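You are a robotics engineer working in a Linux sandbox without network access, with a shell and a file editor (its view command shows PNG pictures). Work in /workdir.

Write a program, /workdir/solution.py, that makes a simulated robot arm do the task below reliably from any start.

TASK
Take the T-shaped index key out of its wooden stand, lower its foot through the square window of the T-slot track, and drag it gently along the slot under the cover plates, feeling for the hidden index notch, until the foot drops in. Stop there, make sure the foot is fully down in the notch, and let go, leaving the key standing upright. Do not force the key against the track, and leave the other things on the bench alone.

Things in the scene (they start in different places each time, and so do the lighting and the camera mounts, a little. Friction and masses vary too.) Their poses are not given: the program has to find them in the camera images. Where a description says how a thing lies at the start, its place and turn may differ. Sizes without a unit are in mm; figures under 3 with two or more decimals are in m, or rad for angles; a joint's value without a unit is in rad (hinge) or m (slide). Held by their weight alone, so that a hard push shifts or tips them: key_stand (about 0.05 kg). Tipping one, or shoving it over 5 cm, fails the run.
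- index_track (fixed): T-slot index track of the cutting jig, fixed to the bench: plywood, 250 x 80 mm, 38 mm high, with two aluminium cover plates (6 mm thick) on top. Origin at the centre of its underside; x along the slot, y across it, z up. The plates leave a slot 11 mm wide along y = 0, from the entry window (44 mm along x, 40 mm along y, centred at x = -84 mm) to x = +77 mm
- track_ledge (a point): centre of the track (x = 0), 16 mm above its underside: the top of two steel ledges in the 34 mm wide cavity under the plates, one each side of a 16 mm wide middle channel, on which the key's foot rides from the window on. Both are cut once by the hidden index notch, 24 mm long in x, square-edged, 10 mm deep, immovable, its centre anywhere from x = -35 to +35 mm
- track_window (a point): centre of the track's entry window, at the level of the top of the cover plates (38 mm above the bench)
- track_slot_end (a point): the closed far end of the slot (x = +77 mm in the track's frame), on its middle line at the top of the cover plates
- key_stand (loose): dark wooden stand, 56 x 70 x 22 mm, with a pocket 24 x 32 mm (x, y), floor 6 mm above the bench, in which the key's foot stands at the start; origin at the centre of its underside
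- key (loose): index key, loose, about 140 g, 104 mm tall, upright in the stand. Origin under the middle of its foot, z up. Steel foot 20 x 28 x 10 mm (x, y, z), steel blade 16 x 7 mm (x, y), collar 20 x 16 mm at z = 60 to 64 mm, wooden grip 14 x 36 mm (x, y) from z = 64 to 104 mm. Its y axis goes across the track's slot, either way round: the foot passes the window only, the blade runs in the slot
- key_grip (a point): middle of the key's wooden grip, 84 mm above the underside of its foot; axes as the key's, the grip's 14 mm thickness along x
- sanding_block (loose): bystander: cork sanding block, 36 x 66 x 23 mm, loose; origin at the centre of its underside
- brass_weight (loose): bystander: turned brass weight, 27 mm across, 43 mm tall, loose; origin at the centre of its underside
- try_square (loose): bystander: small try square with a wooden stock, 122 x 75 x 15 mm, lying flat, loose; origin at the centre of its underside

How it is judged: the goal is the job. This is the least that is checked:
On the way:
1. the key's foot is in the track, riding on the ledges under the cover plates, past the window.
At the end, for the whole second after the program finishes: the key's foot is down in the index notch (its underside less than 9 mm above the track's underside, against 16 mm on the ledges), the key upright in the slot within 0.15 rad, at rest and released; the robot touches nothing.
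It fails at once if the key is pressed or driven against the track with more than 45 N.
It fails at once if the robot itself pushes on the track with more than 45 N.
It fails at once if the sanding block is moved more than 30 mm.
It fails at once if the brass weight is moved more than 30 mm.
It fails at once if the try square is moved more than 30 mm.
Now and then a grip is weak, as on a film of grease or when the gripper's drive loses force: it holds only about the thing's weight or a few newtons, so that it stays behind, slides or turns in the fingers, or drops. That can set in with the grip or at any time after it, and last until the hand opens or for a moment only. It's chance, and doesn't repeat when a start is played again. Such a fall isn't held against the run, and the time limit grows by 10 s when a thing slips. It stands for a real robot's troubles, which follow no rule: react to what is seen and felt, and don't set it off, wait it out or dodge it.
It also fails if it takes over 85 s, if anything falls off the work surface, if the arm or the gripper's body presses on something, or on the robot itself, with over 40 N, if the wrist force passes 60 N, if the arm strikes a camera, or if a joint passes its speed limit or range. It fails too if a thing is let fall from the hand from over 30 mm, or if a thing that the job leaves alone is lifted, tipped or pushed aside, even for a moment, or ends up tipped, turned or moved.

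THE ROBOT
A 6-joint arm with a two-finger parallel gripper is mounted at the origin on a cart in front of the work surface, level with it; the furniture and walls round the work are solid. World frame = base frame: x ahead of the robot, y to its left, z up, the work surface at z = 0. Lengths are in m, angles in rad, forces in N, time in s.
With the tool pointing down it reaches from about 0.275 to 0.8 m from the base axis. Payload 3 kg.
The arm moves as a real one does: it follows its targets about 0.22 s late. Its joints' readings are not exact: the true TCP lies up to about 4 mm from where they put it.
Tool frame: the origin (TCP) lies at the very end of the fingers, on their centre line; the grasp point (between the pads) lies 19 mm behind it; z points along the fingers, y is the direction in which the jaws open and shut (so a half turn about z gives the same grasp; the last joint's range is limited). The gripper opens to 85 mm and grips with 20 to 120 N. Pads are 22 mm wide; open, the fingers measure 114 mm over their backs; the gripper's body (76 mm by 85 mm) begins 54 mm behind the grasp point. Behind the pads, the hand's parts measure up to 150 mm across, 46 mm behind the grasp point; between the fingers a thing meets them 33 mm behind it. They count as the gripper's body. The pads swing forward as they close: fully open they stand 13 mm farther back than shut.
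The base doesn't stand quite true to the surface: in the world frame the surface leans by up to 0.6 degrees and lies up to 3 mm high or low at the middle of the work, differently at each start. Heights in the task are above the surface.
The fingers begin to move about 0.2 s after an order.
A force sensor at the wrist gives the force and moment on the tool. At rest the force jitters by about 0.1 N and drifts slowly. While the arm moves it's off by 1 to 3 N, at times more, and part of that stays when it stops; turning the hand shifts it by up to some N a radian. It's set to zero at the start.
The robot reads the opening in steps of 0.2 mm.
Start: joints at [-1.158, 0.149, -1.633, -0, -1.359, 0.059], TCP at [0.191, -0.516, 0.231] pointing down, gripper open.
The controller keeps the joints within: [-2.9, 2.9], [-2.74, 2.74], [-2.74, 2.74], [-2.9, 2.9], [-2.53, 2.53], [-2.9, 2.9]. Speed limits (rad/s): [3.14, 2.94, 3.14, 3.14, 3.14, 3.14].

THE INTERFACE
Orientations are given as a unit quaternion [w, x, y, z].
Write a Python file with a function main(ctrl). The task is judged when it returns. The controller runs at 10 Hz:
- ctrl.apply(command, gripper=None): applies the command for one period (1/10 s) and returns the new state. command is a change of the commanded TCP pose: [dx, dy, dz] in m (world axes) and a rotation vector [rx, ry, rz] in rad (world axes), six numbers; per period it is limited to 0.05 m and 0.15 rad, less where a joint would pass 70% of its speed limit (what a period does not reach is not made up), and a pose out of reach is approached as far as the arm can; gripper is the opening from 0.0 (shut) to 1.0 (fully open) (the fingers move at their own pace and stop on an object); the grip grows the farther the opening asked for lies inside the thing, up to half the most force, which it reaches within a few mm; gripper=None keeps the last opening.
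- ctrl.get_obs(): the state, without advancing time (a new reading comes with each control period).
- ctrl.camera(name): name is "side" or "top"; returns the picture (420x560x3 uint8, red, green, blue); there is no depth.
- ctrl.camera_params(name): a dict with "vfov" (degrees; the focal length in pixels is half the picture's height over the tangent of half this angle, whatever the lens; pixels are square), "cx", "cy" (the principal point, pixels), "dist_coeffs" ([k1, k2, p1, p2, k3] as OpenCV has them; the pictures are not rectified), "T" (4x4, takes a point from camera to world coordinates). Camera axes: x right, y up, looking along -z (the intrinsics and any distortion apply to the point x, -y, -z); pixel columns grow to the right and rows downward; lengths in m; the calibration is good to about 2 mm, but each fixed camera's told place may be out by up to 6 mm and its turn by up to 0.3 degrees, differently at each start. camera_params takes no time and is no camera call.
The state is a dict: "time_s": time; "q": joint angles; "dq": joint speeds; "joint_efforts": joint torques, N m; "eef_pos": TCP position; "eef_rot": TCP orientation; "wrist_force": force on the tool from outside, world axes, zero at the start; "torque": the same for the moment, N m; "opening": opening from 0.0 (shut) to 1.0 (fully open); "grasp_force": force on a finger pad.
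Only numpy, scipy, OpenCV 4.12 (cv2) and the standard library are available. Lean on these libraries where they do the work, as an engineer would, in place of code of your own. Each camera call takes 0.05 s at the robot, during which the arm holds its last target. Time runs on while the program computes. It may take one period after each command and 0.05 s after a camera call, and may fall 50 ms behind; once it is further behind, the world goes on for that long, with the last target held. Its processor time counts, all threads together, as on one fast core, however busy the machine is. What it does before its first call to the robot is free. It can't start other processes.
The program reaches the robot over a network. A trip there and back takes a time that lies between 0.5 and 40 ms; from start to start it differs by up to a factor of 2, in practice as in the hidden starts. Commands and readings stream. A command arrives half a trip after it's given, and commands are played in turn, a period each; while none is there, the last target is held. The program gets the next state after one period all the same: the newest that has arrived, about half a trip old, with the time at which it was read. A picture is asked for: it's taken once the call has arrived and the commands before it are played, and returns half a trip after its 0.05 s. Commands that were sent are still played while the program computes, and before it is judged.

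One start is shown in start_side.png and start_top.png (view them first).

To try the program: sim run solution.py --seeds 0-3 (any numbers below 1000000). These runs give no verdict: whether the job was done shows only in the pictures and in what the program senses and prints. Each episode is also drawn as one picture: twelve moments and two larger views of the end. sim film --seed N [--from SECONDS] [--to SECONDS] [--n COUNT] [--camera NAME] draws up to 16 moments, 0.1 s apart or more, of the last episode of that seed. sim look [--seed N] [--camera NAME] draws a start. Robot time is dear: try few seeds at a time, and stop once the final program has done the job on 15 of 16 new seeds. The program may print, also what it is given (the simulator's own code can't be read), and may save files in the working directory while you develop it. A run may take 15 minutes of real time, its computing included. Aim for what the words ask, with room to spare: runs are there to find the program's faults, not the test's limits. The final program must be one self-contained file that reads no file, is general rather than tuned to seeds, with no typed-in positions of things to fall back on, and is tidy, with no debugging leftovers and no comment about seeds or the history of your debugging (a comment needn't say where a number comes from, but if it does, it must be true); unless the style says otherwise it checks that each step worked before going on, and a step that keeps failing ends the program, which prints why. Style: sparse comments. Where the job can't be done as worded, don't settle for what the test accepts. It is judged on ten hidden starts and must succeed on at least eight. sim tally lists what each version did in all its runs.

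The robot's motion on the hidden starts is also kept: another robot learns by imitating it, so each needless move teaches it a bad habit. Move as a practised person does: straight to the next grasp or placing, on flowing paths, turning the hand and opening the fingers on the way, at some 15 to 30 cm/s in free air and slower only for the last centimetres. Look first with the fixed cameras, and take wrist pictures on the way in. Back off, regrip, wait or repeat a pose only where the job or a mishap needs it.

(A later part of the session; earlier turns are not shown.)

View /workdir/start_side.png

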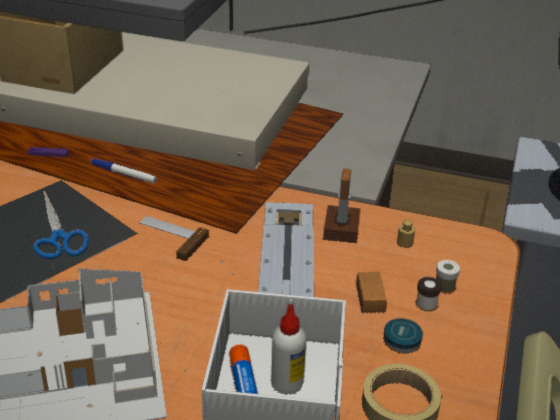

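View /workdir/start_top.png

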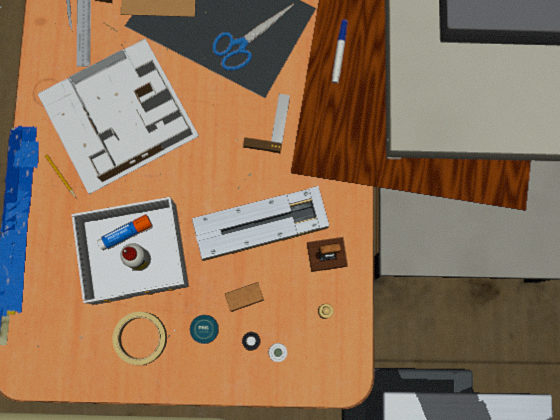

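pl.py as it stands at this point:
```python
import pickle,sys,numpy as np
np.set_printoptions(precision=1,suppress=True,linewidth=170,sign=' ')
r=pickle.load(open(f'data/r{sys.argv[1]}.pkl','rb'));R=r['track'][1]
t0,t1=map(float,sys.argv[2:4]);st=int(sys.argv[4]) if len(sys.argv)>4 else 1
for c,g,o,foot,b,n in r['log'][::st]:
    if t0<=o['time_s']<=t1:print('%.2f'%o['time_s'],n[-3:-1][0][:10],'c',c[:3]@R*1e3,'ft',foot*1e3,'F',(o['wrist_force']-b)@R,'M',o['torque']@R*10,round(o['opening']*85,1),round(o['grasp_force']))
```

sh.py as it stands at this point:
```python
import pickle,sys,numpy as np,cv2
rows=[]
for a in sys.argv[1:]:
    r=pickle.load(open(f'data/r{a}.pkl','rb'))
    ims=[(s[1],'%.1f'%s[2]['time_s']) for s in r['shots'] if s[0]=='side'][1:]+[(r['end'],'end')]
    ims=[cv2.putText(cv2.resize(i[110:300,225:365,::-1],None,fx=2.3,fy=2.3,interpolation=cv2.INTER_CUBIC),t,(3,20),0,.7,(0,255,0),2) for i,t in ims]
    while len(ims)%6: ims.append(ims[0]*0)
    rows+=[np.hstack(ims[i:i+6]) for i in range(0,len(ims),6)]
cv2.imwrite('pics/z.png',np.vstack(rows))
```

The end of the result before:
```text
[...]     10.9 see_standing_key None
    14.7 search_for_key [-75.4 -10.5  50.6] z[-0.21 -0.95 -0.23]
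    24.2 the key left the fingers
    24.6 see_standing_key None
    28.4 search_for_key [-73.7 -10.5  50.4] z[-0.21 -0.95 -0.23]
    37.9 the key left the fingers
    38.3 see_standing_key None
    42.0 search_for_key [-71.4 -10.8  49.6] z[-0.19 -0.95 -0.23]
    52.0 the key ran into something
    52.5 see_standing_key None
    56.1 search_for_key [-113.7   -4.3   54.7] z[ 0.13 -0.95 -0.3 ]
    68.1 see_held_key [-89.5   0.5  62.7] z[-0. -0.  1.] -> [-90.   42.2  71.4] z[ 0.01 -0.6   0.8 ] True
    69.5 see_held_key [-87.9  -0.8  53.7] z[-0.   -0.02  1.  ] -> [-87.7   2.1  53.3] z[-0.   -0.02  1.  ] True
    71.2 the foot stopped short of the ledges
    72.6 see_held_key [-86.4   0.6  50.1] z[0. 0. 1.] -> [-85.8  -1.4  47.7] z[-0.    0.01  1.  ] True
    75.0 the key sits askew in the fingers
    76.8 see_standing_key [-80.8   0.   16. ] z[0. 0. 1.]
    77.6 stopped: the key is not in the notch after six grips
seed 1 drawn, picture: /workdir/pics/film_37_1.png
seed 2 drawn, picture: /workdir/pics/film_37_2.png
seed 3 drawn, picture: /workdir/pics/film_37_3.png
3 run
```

```bash
cd /workdir; python3 pl.py 219164971 16.5 24.4 2; python3 pl.py 219164971 59 75.2 3;  sim film --seed 3 --from 17 --to 25 --n 12 --camera side; sim film --seed 3 --from 59 --to 76 --n 16 --camera side
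```

```text
16.52 approach c [ 16.2  -6.9 -19.3] ft [-170.7  -35.9   60.3] F [-1.1  0.9 -0.5] M [-0.1 -0.   0. ] 30.0 0
16.73 approach c [  4.   -1.7 -15.7] ft [-128.7  -54.    32.6] F [-0.6 -0.1  0.5] M [-0.2 -0.3  0. ] 30.0 0
16.93 approach c [ 0.2 -0.1 -6.5] ft [-101.4  -64.8   -3. ] F [ 1.8 -0.4 -0.1] M [-0.1 -0.2 -0.1] 30.0 0
17.12 attempt c [ 0.  -0.  -1.5] ft [-92.  -70.4 -31. ] F [-2.  -0.  -0.8] M [-0.  -0.1  0. ] 30.0 0
17.32 attempt c [ 0.   0.  -1.5] ft [-90.1 -73.  -42.1] F [-2.4  0.2 -0.4] M [ 0.2  0.   0. ] 30.0 0
17.52 attempt c [ 0.   0.  -1.5] ft [-89.6 -74.5 -45.9] F [-2.   0.4 -0.6] M [ 0.  -0.1 -0. ] 30.0 0
17.73 attempt c [ 0.   0.  -1.5] ft [-89.2 -75.4 -48.8] F [-2.1 -0.3  0.2] M [ 0.   0.  -0.1] 30.0 0
17.93 attempt c [ 0.   0.  -1.5] ft [-89.  -76.2 -51.5] F [-1.8 -0.1 -0.2] M [-0.  -0.   0.1] 30.0 0
18.12 attempt c [ 0.   0.  -1.5] ft [-89.3 -74.3 -55.8] F [-2.3  0.5 -0.1] M [ 0.1 -0.   0.1] 30.0 0
18.32 attempt c [ 0.   0.  -1.5] ft [-89.5 -73.8 -59.2] F [-1.9 -0.3  0.3] M [-0.   0.1 -0.1] 30.0 0
18.52 attempt c [ 0.   0.  -1.5] ft [-89.5 -73.6 -62.4] F [-2.1 -0.4  0. ] M [-0.   0.   0.1] 30.0 0
18.73 attempt c [ 0.   0.  -1.5] ft [-89.5 -73.5 -65.5] F [-1.7 -0.  -0.5] M [ 0.  0. -0.] 30.0 0
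18.93 attempt c [ 0.   0.  -1.5] ft [-89.5 -73.5 -68.5] F [-2.   0.1  0. ] M [ 0.1  0.1 -0.1] 30.0 0
19.12 attempt c [ 0.   0.  -1.5] ft [-89.5 -73.5 -71.5] F [-2.   0.3 -0.3] M [ 0.1  0.1  0.1] 30.0 0
19.32 attempt c [ 0.   0.  -1.5] ft [-89.5 -73.5 -74.5] F [-2.2  0.2 -0.1] M [ 0.   0.1  0. ] 30.0 0
19.52 attempt c [ 0.   0.  -1.5] ft [-89.5 -73.5 -77.5] F [-2.4 -0.2 -0.4] M [ 0.   0.1  0. ] 30.0 0
19.73 attempt c [ 0.   0.  -1.5] ft [-89.5 -73.5 -80.5] F [-2.   0.1  0.1] M [-0. -0.  0.] 30.0 0
19.93 attempt c [ 0.   0.  -1.3] ft [-89.5 -73.5 -83.6] F [-2.   0.5  0.2] M [-0.1 -0.1 -0. ] 30.0 0
20.12 stand_up c [ 0.  0.  0.] ft [-89.5 -73.4 -86.5] F [-2.1  0.3 -0.5] M [-0.1  0.  -0. ] 30.0 0
20.32 stand_up c [ 0.  0.  0.] ft [-89.5 -73.4 -88.1] F [-2.1  0.6  0.2] M [ 0.5  0.3  0.1] 14.3 3
20.52 stand_up c [ 0.  0.  0.] ft [-89.5 -73.4 -88.2] F [-2.   0.6  0.4] M [ 0.4  0.4  0.1] 14.3 3
20.73 stand_up c [ 0.   0.   1.4] ft [-89.5 -73.4 -88.2] F [-2.1  0.7  0.6] M [ 0.5  0.4  0.3] 14.3 3
20.93 stand_up c [ 0.   0.2  3.5] ft [-89.5 -73.4 -88.2] F [-2.2  0.5  0.5] M [ 0.3  0.3  0.1] 14.3 3
21.12 stand_up c [ 0.2  0.8  5.4] ft [-89.6 -73.3 -88.2] F [-1.8 -0.3 -0.8] M [-0.5  0.3  0.2] 14.3 0
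21.32 stand_up c [ 0.3  1.5  5.8] ft [-90.  -71.3 -80.3] F [-1.4  0.  -1.6] M [ 0.1 -0.1 -0.1] 14.3 0
21.52 stand_up c [ 0.5  2.2  5.6] ft [-88.7 -71.8 -66.4] F [-2.1  0.3 -0.3] M [-0.1 -0.1 -0.1] 14.3 0
21.73 stand_up c [ 0.6  2.8  5.2] ft [-88.  -68.2 -54.9] F [-2.2 -0.1  0.8] M [ 0.1 -0.   0.1] 14.1 0
21.93 stand_up c [ 0.8  3.4  4.8] ft [-87.2 -63.5 -44. ] F [-1.5  0.2 -0.2] M [ 0.   0.1 -0.1] 14.1 0
22.12 stand_up c [ 0.9  4.   4.3] ft [-86.  -57.8 -33.7] F [-2.9  0.2 -0.7] M [ 0.1  0.  -0.2] 14.1 0
22.32 stand_up c [ 1.   4.5  3.7] ft [-84.4 -50.8 -24.1] F [-1.2  0.7  0. ] M [ 0.1  0.   0.1] 13.9 0
22.52 stand_up c [ 1.1  5.   3. ] ft [-82.6 -42.7 -15.6] F [-2.6 -0.2  0.2] M [ 0.  -0.1  0.1] 13.9 0
22.73 stand_up c [ 1.2  5.4  2.3] ft [-80.5 -33.5  -8.3] F [-2.2 -0.4  0.1] M [-0.  0. -0.] 13.9 0
22.93 stand_up c [ 1.3  5.6  1.5] ft [-78.2 -23.4  -2.4] F [-2.1 -0.1  0.8] M [ 0.1  0.1 -0. ] 13.6 0
23.12 stand_up c [ 1.   4.3  0.5] ft [-75.8 -12.5   2.1] F [-2.  -0.2 -0.1] M [-0.  -0.2  0.1] 13.6 0
23.32 stand_up c [ 0.5  2.4  0.1] ft [-73.7  -0.9   4.8] F [-2.6 -0.1 -0.2] M [ 0.   0.   0.1] 13.6 0
23.52 stand_up c [ 0.1  0.6  0. ] ft [-72.    7.5   6. ] F [-1.8  0.  -0.4] M [ 0.  -0.1 -0. ] 13.4 0
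23.73 stand_up c [ 0.  0.  0.] ft [-70.8  10.8   6.2] F [-1.9  0.  -0.3] M [-0.  -0.  -0.1] 13.4 0
23.93 stand_up c [ 0.  0.  0.] ft [-70.4  11.8   6.1] F [-1.6  0.2 -0.1] M [ 0.  0. -0.] 13.4 0
24.12 stand_up c [ 0.  0.  0.] ft [-70.4  11.9   6.1] F [-1.8  0.2 -0.1] M [ 0.1  0.  -0. ] 3.7 0
24.32 let_go c [ 0.  0.  1.] ft [-75.4 -10.5  34. ] F [-1.8  0.2 -0.2] M [-0.   0.1 -0.1] 0.0 0
59.16 attempt c [ 0.   0.  -1.5] ft [-101.3  -91.   -27.1] F [-1.2  0.2  0. ] M [ 0.  -0.  -0.1] 30.0 0
59.46 attempt c [ 0.   0.  -1.5] ft [-101.6  -89.4  -32.8] F [-1.6  0.   0.3] M [-0. -0. -0.] 30.0 0
59.76 attempt c [ 0.   0.  -1.5] ft [-101.6  -89.1  -37.5] F [-1.1  0.1  0. ] M [ 0.  -0.1 -0. ] 30.0 0
60.06 attempt c [ 0.   0.  -1.5] ft [-101.7  -89.1  -42. ] F [-1.4 -0.1  0.4] M [ 0. -0.  0.] 30.0 0
60.36 attempt c [ 0.   0.  -1.5] ft [-101.7  -89.1  -46.6] F [-1.6 -0.4 -0.2] M [ 0.  -0.1  0.1] 30.0 0
60.66 attempt c [ 0.   0.  -1.5] ft [-101.7  -89.1  -51.1] F [-1.2 -0.3 -0.1] M [ 0.   0.1 -0. ] 30.0 0
60.96 attempt c [ 0.   0.  -1.5] ft [-101.7  -89.1  -55.6] F [-1.4 -0.3  0.7] M [ 0.1 -0.1 -0.1] 30.0 0
61.26 stand_up c [ 0.  0.  0.] ft [-101.7  -89.1  -60.1] F [-1.8  0.2  0.4] M [ 0.2  0.1  0. ] 30.0 0
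61.56 stand_up c [ 0.  0.  0.] ft [-101.7  -89.   -63.2] F [-1.4 -0.3  0.5] M [ 0.  -0.2  0.1] 14.3 0
61.86 stand_up c [ 0.  0.  0.] ft [-101.7  -89.1  -63.3] F [-1.2 -0.4  0.4] M [ 0.1 -0.2  0. ] 14.3 0
62.16 stand_up c [ 0.  0.  0.] ft [-101.7  -89.1  -63.3] F [-1.2 -0.4  0.5] M [ 0.  -0.3 -0.1] 14.1 0
62.46 stand_up c [ 0.  0.  0.] ft [-101.6  -89.2  -63.4] F [-1.3 -0.4  0.5] M [-0.1 -0.1  0.2] 14.1 0
62.76 stand_up c [ 0.  0.  0.] ft [-101.7  -89.2  -63.3] F [-1.3 -0.3  0.5] M [-0.1 -0.1  0.1] 14.1 2
63.06 stand_up c [-0.   0.   1.4] ft [-101.7  -89.1  -63.4] F [-1.4 -0.4  0.5] M [-0.1  0.   0.1] 14.1 2
63.36 stand_up c [-0.1  0.4  4.6] ft [-101.8  -89.2  -63.3] F [-1.1 -0.8 -0.1] M [-0.7 -0.2  0. ] 13.9 0
63.66 stand_up c [-0.2  1.4  5.9] ft [-102.5  -87.2  -54.8] F [-1.6 -0.2 -1.3] M [ 0.2  0.1 -0. ] 13.9 1
63.96 stand_up c [-0.3  2.4  5.6] ft [-102.7  -86.   -34.9] F [-0.9 -0.3 -1.1] M [-0.5 -0.2 -0. ] 13.9 3
64.26 stand_up c [-0.4  3.3  5.1] ft [-103.2  -79.7  -17.9] F [-1.5 -0.9 -1.8] M [-0.5 -0.   0.1] 13.9 3
64.56 stand_up c [-0.6  4.2  4.4] ft [-104.4  -71.    -1.9] F [-1.6 -1.  -1.2] M [-0.5 -0.1 -0. ] 13.9 3
64.86 stand_up c [-0.7  5.   3.4] ft [-106.1  -59.6   12.1] F [-1.4  0.2 -0.9] M [-0.5  0.2 -0.1] 13.9 3
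65.16 stand_up c [-0.8  5.6  2.1] ft [-108.   -45.7   23.5] F [-1.2  0.2 -0.5] M [-0.5  0.1 -0.1] 13.9 2
65.46 stand_up c [-0.6  4.5  0.6] ft [-110.1  -29.6   31.5] F [-0.8  0.2 -0.3] M [-0.3 -0.   0. ] 13.9 2
65.76 stand_up c [-0.2  1.4  0. ] ft [-112.5  -12.8   35.5] F [-1.6 -0.4 -1.1] M [-0.1 -0.  -0. ] 13.9 2
66.06 stand_up c [ 0.  0.  0.] ft [-113.    -5.1   36.1] F [-1.5 -0.3 -0.7] M [-0.3  0.   0.1] 13.9 2
66.36 stand_up c [ 0.  0.  0.] ft [-113.    -4.1   36.1] F [-1.3 -0.6 -0.1] M [-0.4 -0.   0. ] 13.9 2
66.66 stand_up c [ 0.   0.   0.4] ft [-113.7   -4.3   37.1] F [-0.1  0.  -0. ] M [ 1.2  0.5  0.1] 12.7 61
66.96 stand_up c [ 0.   0.   2.9] ft [-113.8   -4.3   37.1] F [-0.2 -0.5 -1.8] M [-0.3  0.   0.1] 12.7 61
67.26 carry c [ 3.4  0.6  6.8] ft [-114.1   -2.7   41.1] F [-0.1  0.7 -2.4] M [-0.2  0.2  0.1] 12.7 61
67.56 carry c [ 2.3  0.4 -1.4] ft [-109.    -2.5   55.8] F [ 0.9 -2.  -2. ] M [-0.4 -0.1  0.1] 12.7 61
68.19 carry c [-0.1  0.6 -0.2] ft [-90.   42.2  71.4] F [ 0.2 -0.3 -1.8] M [-0.4  0.   0. ] 12.7 61
68.49 carry c [-0.4  2.2 -1.2] ft [-86.3  36.5  69.2] F [-0.2 -0.6 -2.4] M [ 0.6  0.2 -0.1] 12.7 60
68.79 carry c [-0.1  0.3 -0.9] ft [-88.8  21.7  58.4] F [ 0.8 -0.4 -1. ] M [ 3.8  0.5 -0.1] 12.7 60
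69.09 carry c [ 0.  0. -1.] ft [-89.1   3.   53.8] F [-0.5 -0.3 -1.6] M [ 5.9  1.1  0. ] 12.7 60
69.76 line_up c [ 0.  -0.6 -2.3] ft [-87.8   2.2  50.3] F [ 0.2 -0.5 -1.7] M [ 6.   1.1 -0. ] 12.7 60
70.06 steer c [ 0.2  0.2 -1.1] ft [-86.9  -0.3  48.4] F [-0.7 -0.2 -0.2] M [ 6.1  1.2  0. ] 12.7 61
70.36 steer c [ 0.2  0.  -1.1] ft [-86.9   0.2  40.3] F [-0.4 -0.2 -0.2] M [ 6.1  1.2 -0. ] 12.7 61
70.66 steer c [ 0.2  0.  -1.1] ft [-87.   -0.1  36.6] F [-0.  -0.3 -0.5] M [ 6.   1.1  0.1] 12.7 61
70.96 steer c [ 0.2  0.  -1.1] ft [-87.2  -0.1  33.2] F [-0.1 -0.1 -0.1] M [ 6.   1.1  0. ] 12.7 61
71.26 enter c [ 0.  0.  3.] ft [-86.8  -1.7  31.3] F [-1.   6.8 17.3] M [-3.1 -0.6  0. ] 12.7 63
71.56 enter c [-0.5 -0.1  4.1] ft [-86.3  -2.2  30.8] F [ 0.1 -0.2  0.5] M [ 4.7  0.2  0.4] 13.6 14
71.86 enter c [-0.2 -0.   1.6] ft [-88.1   4.4  34.9] F [ 0.2 -0.4  0.4] M [ 5.8  1.1 -0. ] 12.5 63
72.16 enter c [ 0.  0.  0.] ft [-86.6   0.8  48.2] F [-0.3  0.  -0.4] M [ 6.1  1.1 -0. ] 12.5 63
72.82 line_up c [ 0.3  0.5 -1.4] ft [-87.4  -2.   48.1] F [-0.1  0.3 -0. ] M [ 6.   1.2 -0.1] 12.5 63
73.12 line_up c [ 0.3  0.5 -1.4] ft [-87.5  -2.   48.1] F [-0.4  0.1 -0.3] M [ 5.9  1.2 -0. ] 12.5 63
73.42 steer c [ 0.2  0.  -1.1] ft [-88.3  -2.1  46.1] F [-0.2 -0.2 -0.7] M [ 5.9  1.   0.1] 12.5 63
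73.72 steer c [ 0.2 -0.5 -1.1] ft [-86.4   2.   38.5] F [ 0.4  0.2  0.2] M [ 5.8  1.1  0.1] 12.5 63
74.02 steer c [ 0.2  0.1 -1.1] ft [-85.    1.7  34.1] F [ 0.   0.2 -0.1] M [ 5.8  1.1  0.1] 12.5 63
74.32 steer c [ 0.2 -0.2 -1.1] ft [-84.3   1.2  31.2] F [-0.2 -0.4  0.1] M [ 6.   1.1  0. ] 12.5 63
74.62 steer c [ 0.2  0.1 -1.1] ft [-83.7   1.5  27.7] F [-0.4 -0.1  0.3] M [ 5.9  1.  -0.2] 12.5 63
74.92 steer c [ 0.2 -0.  -1.1] ft [-83.1   1.4  24.4] F [-0.  -0.1 -0.1] M [ 6.   1.1 -0. ] 12.5 63
picture: /workdir/pics/part_0_3.png
picture: /workdir/pics/part_1_3.png
```

View /workdir/pics/part_1_3.png

View /workdir/pics/film_37_2.png

```bash
cd /workdir; ls -t data | head -4; python3 sh.py 219110516 219164971
```

View /workdir/pics/z.png

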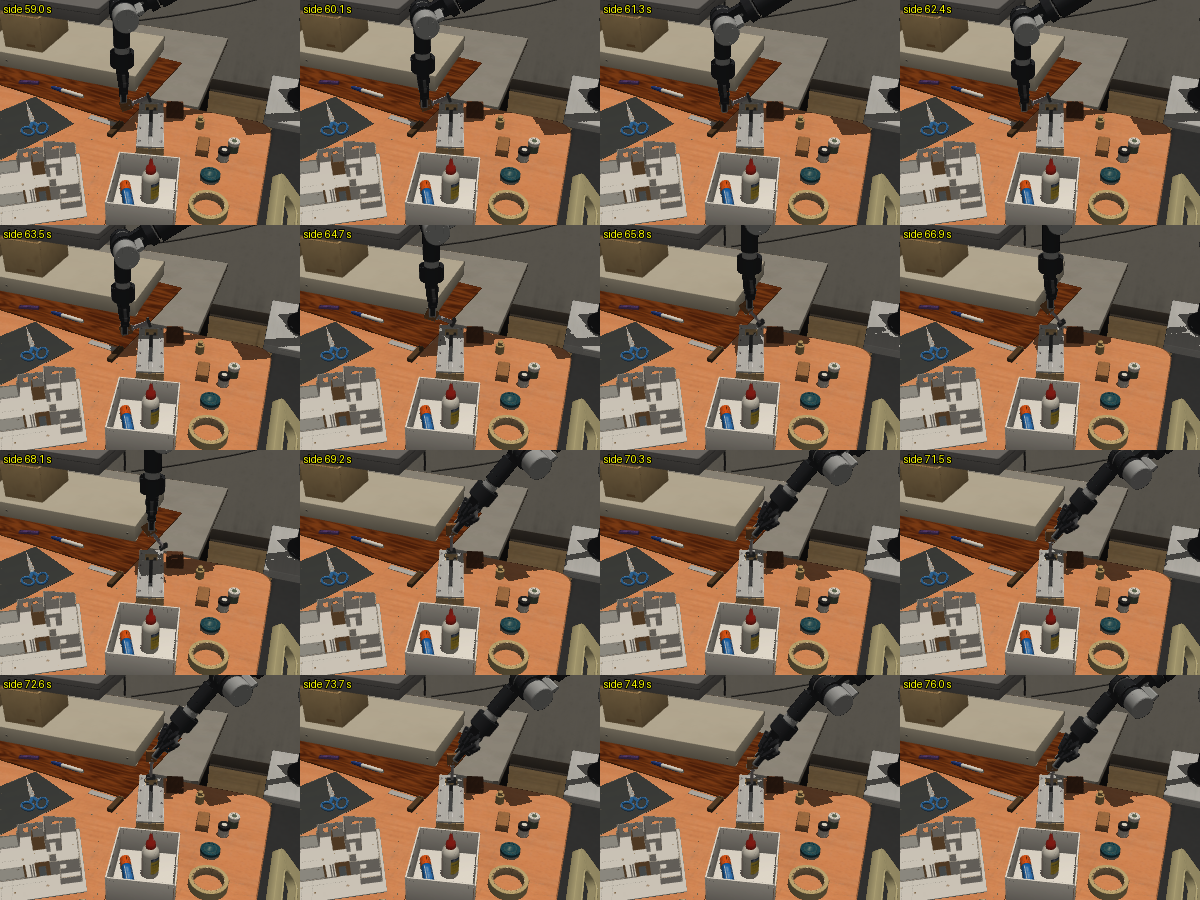

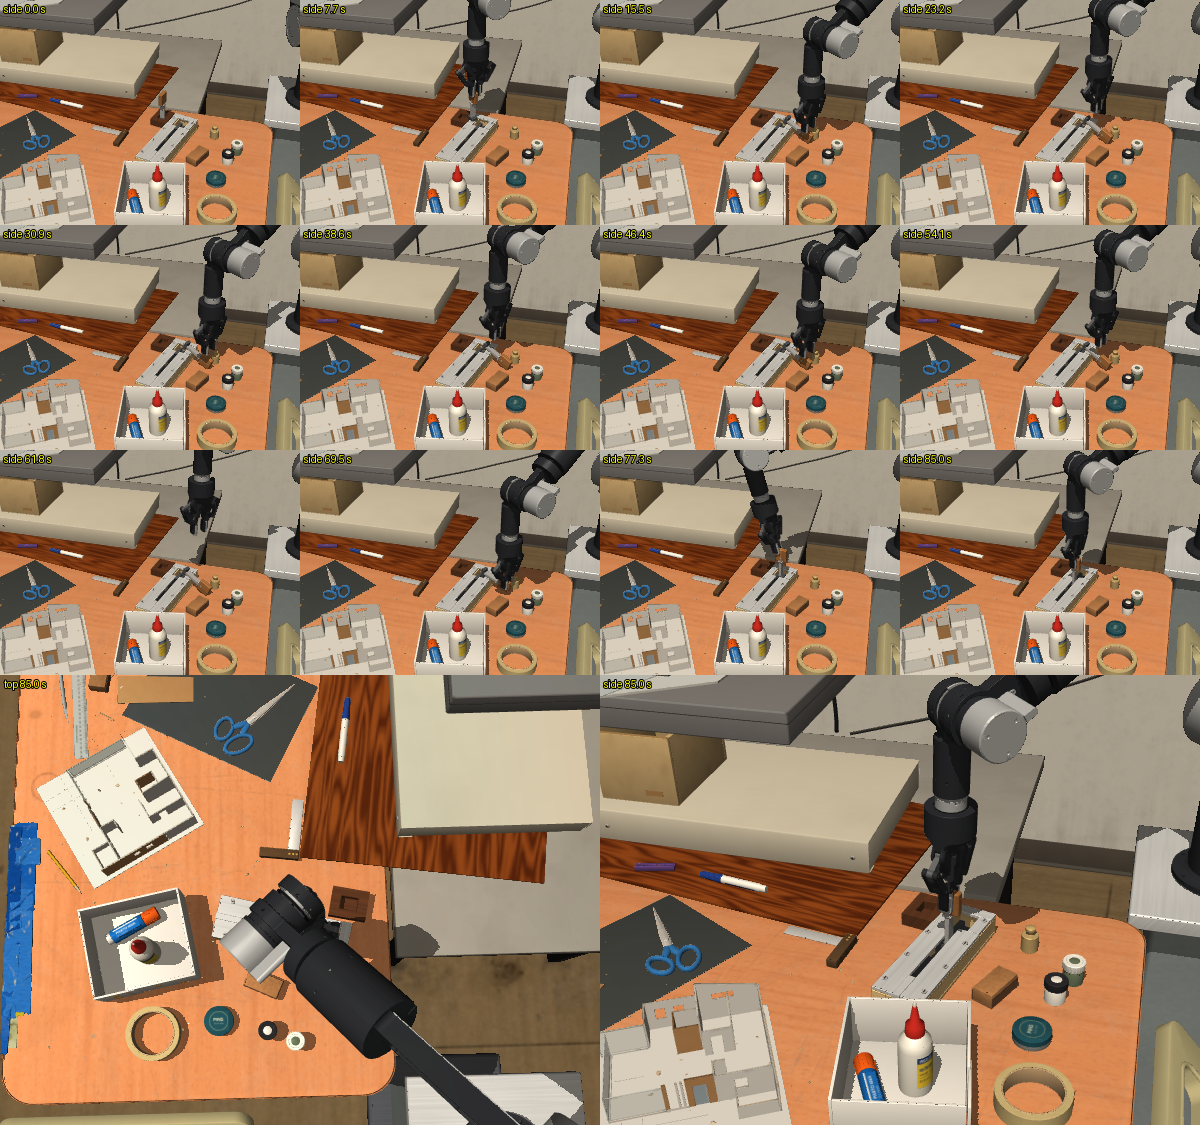

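```text
r219164971.pkl
r219110516.pkl
r218659016.pkl
r218658576.pkl
```

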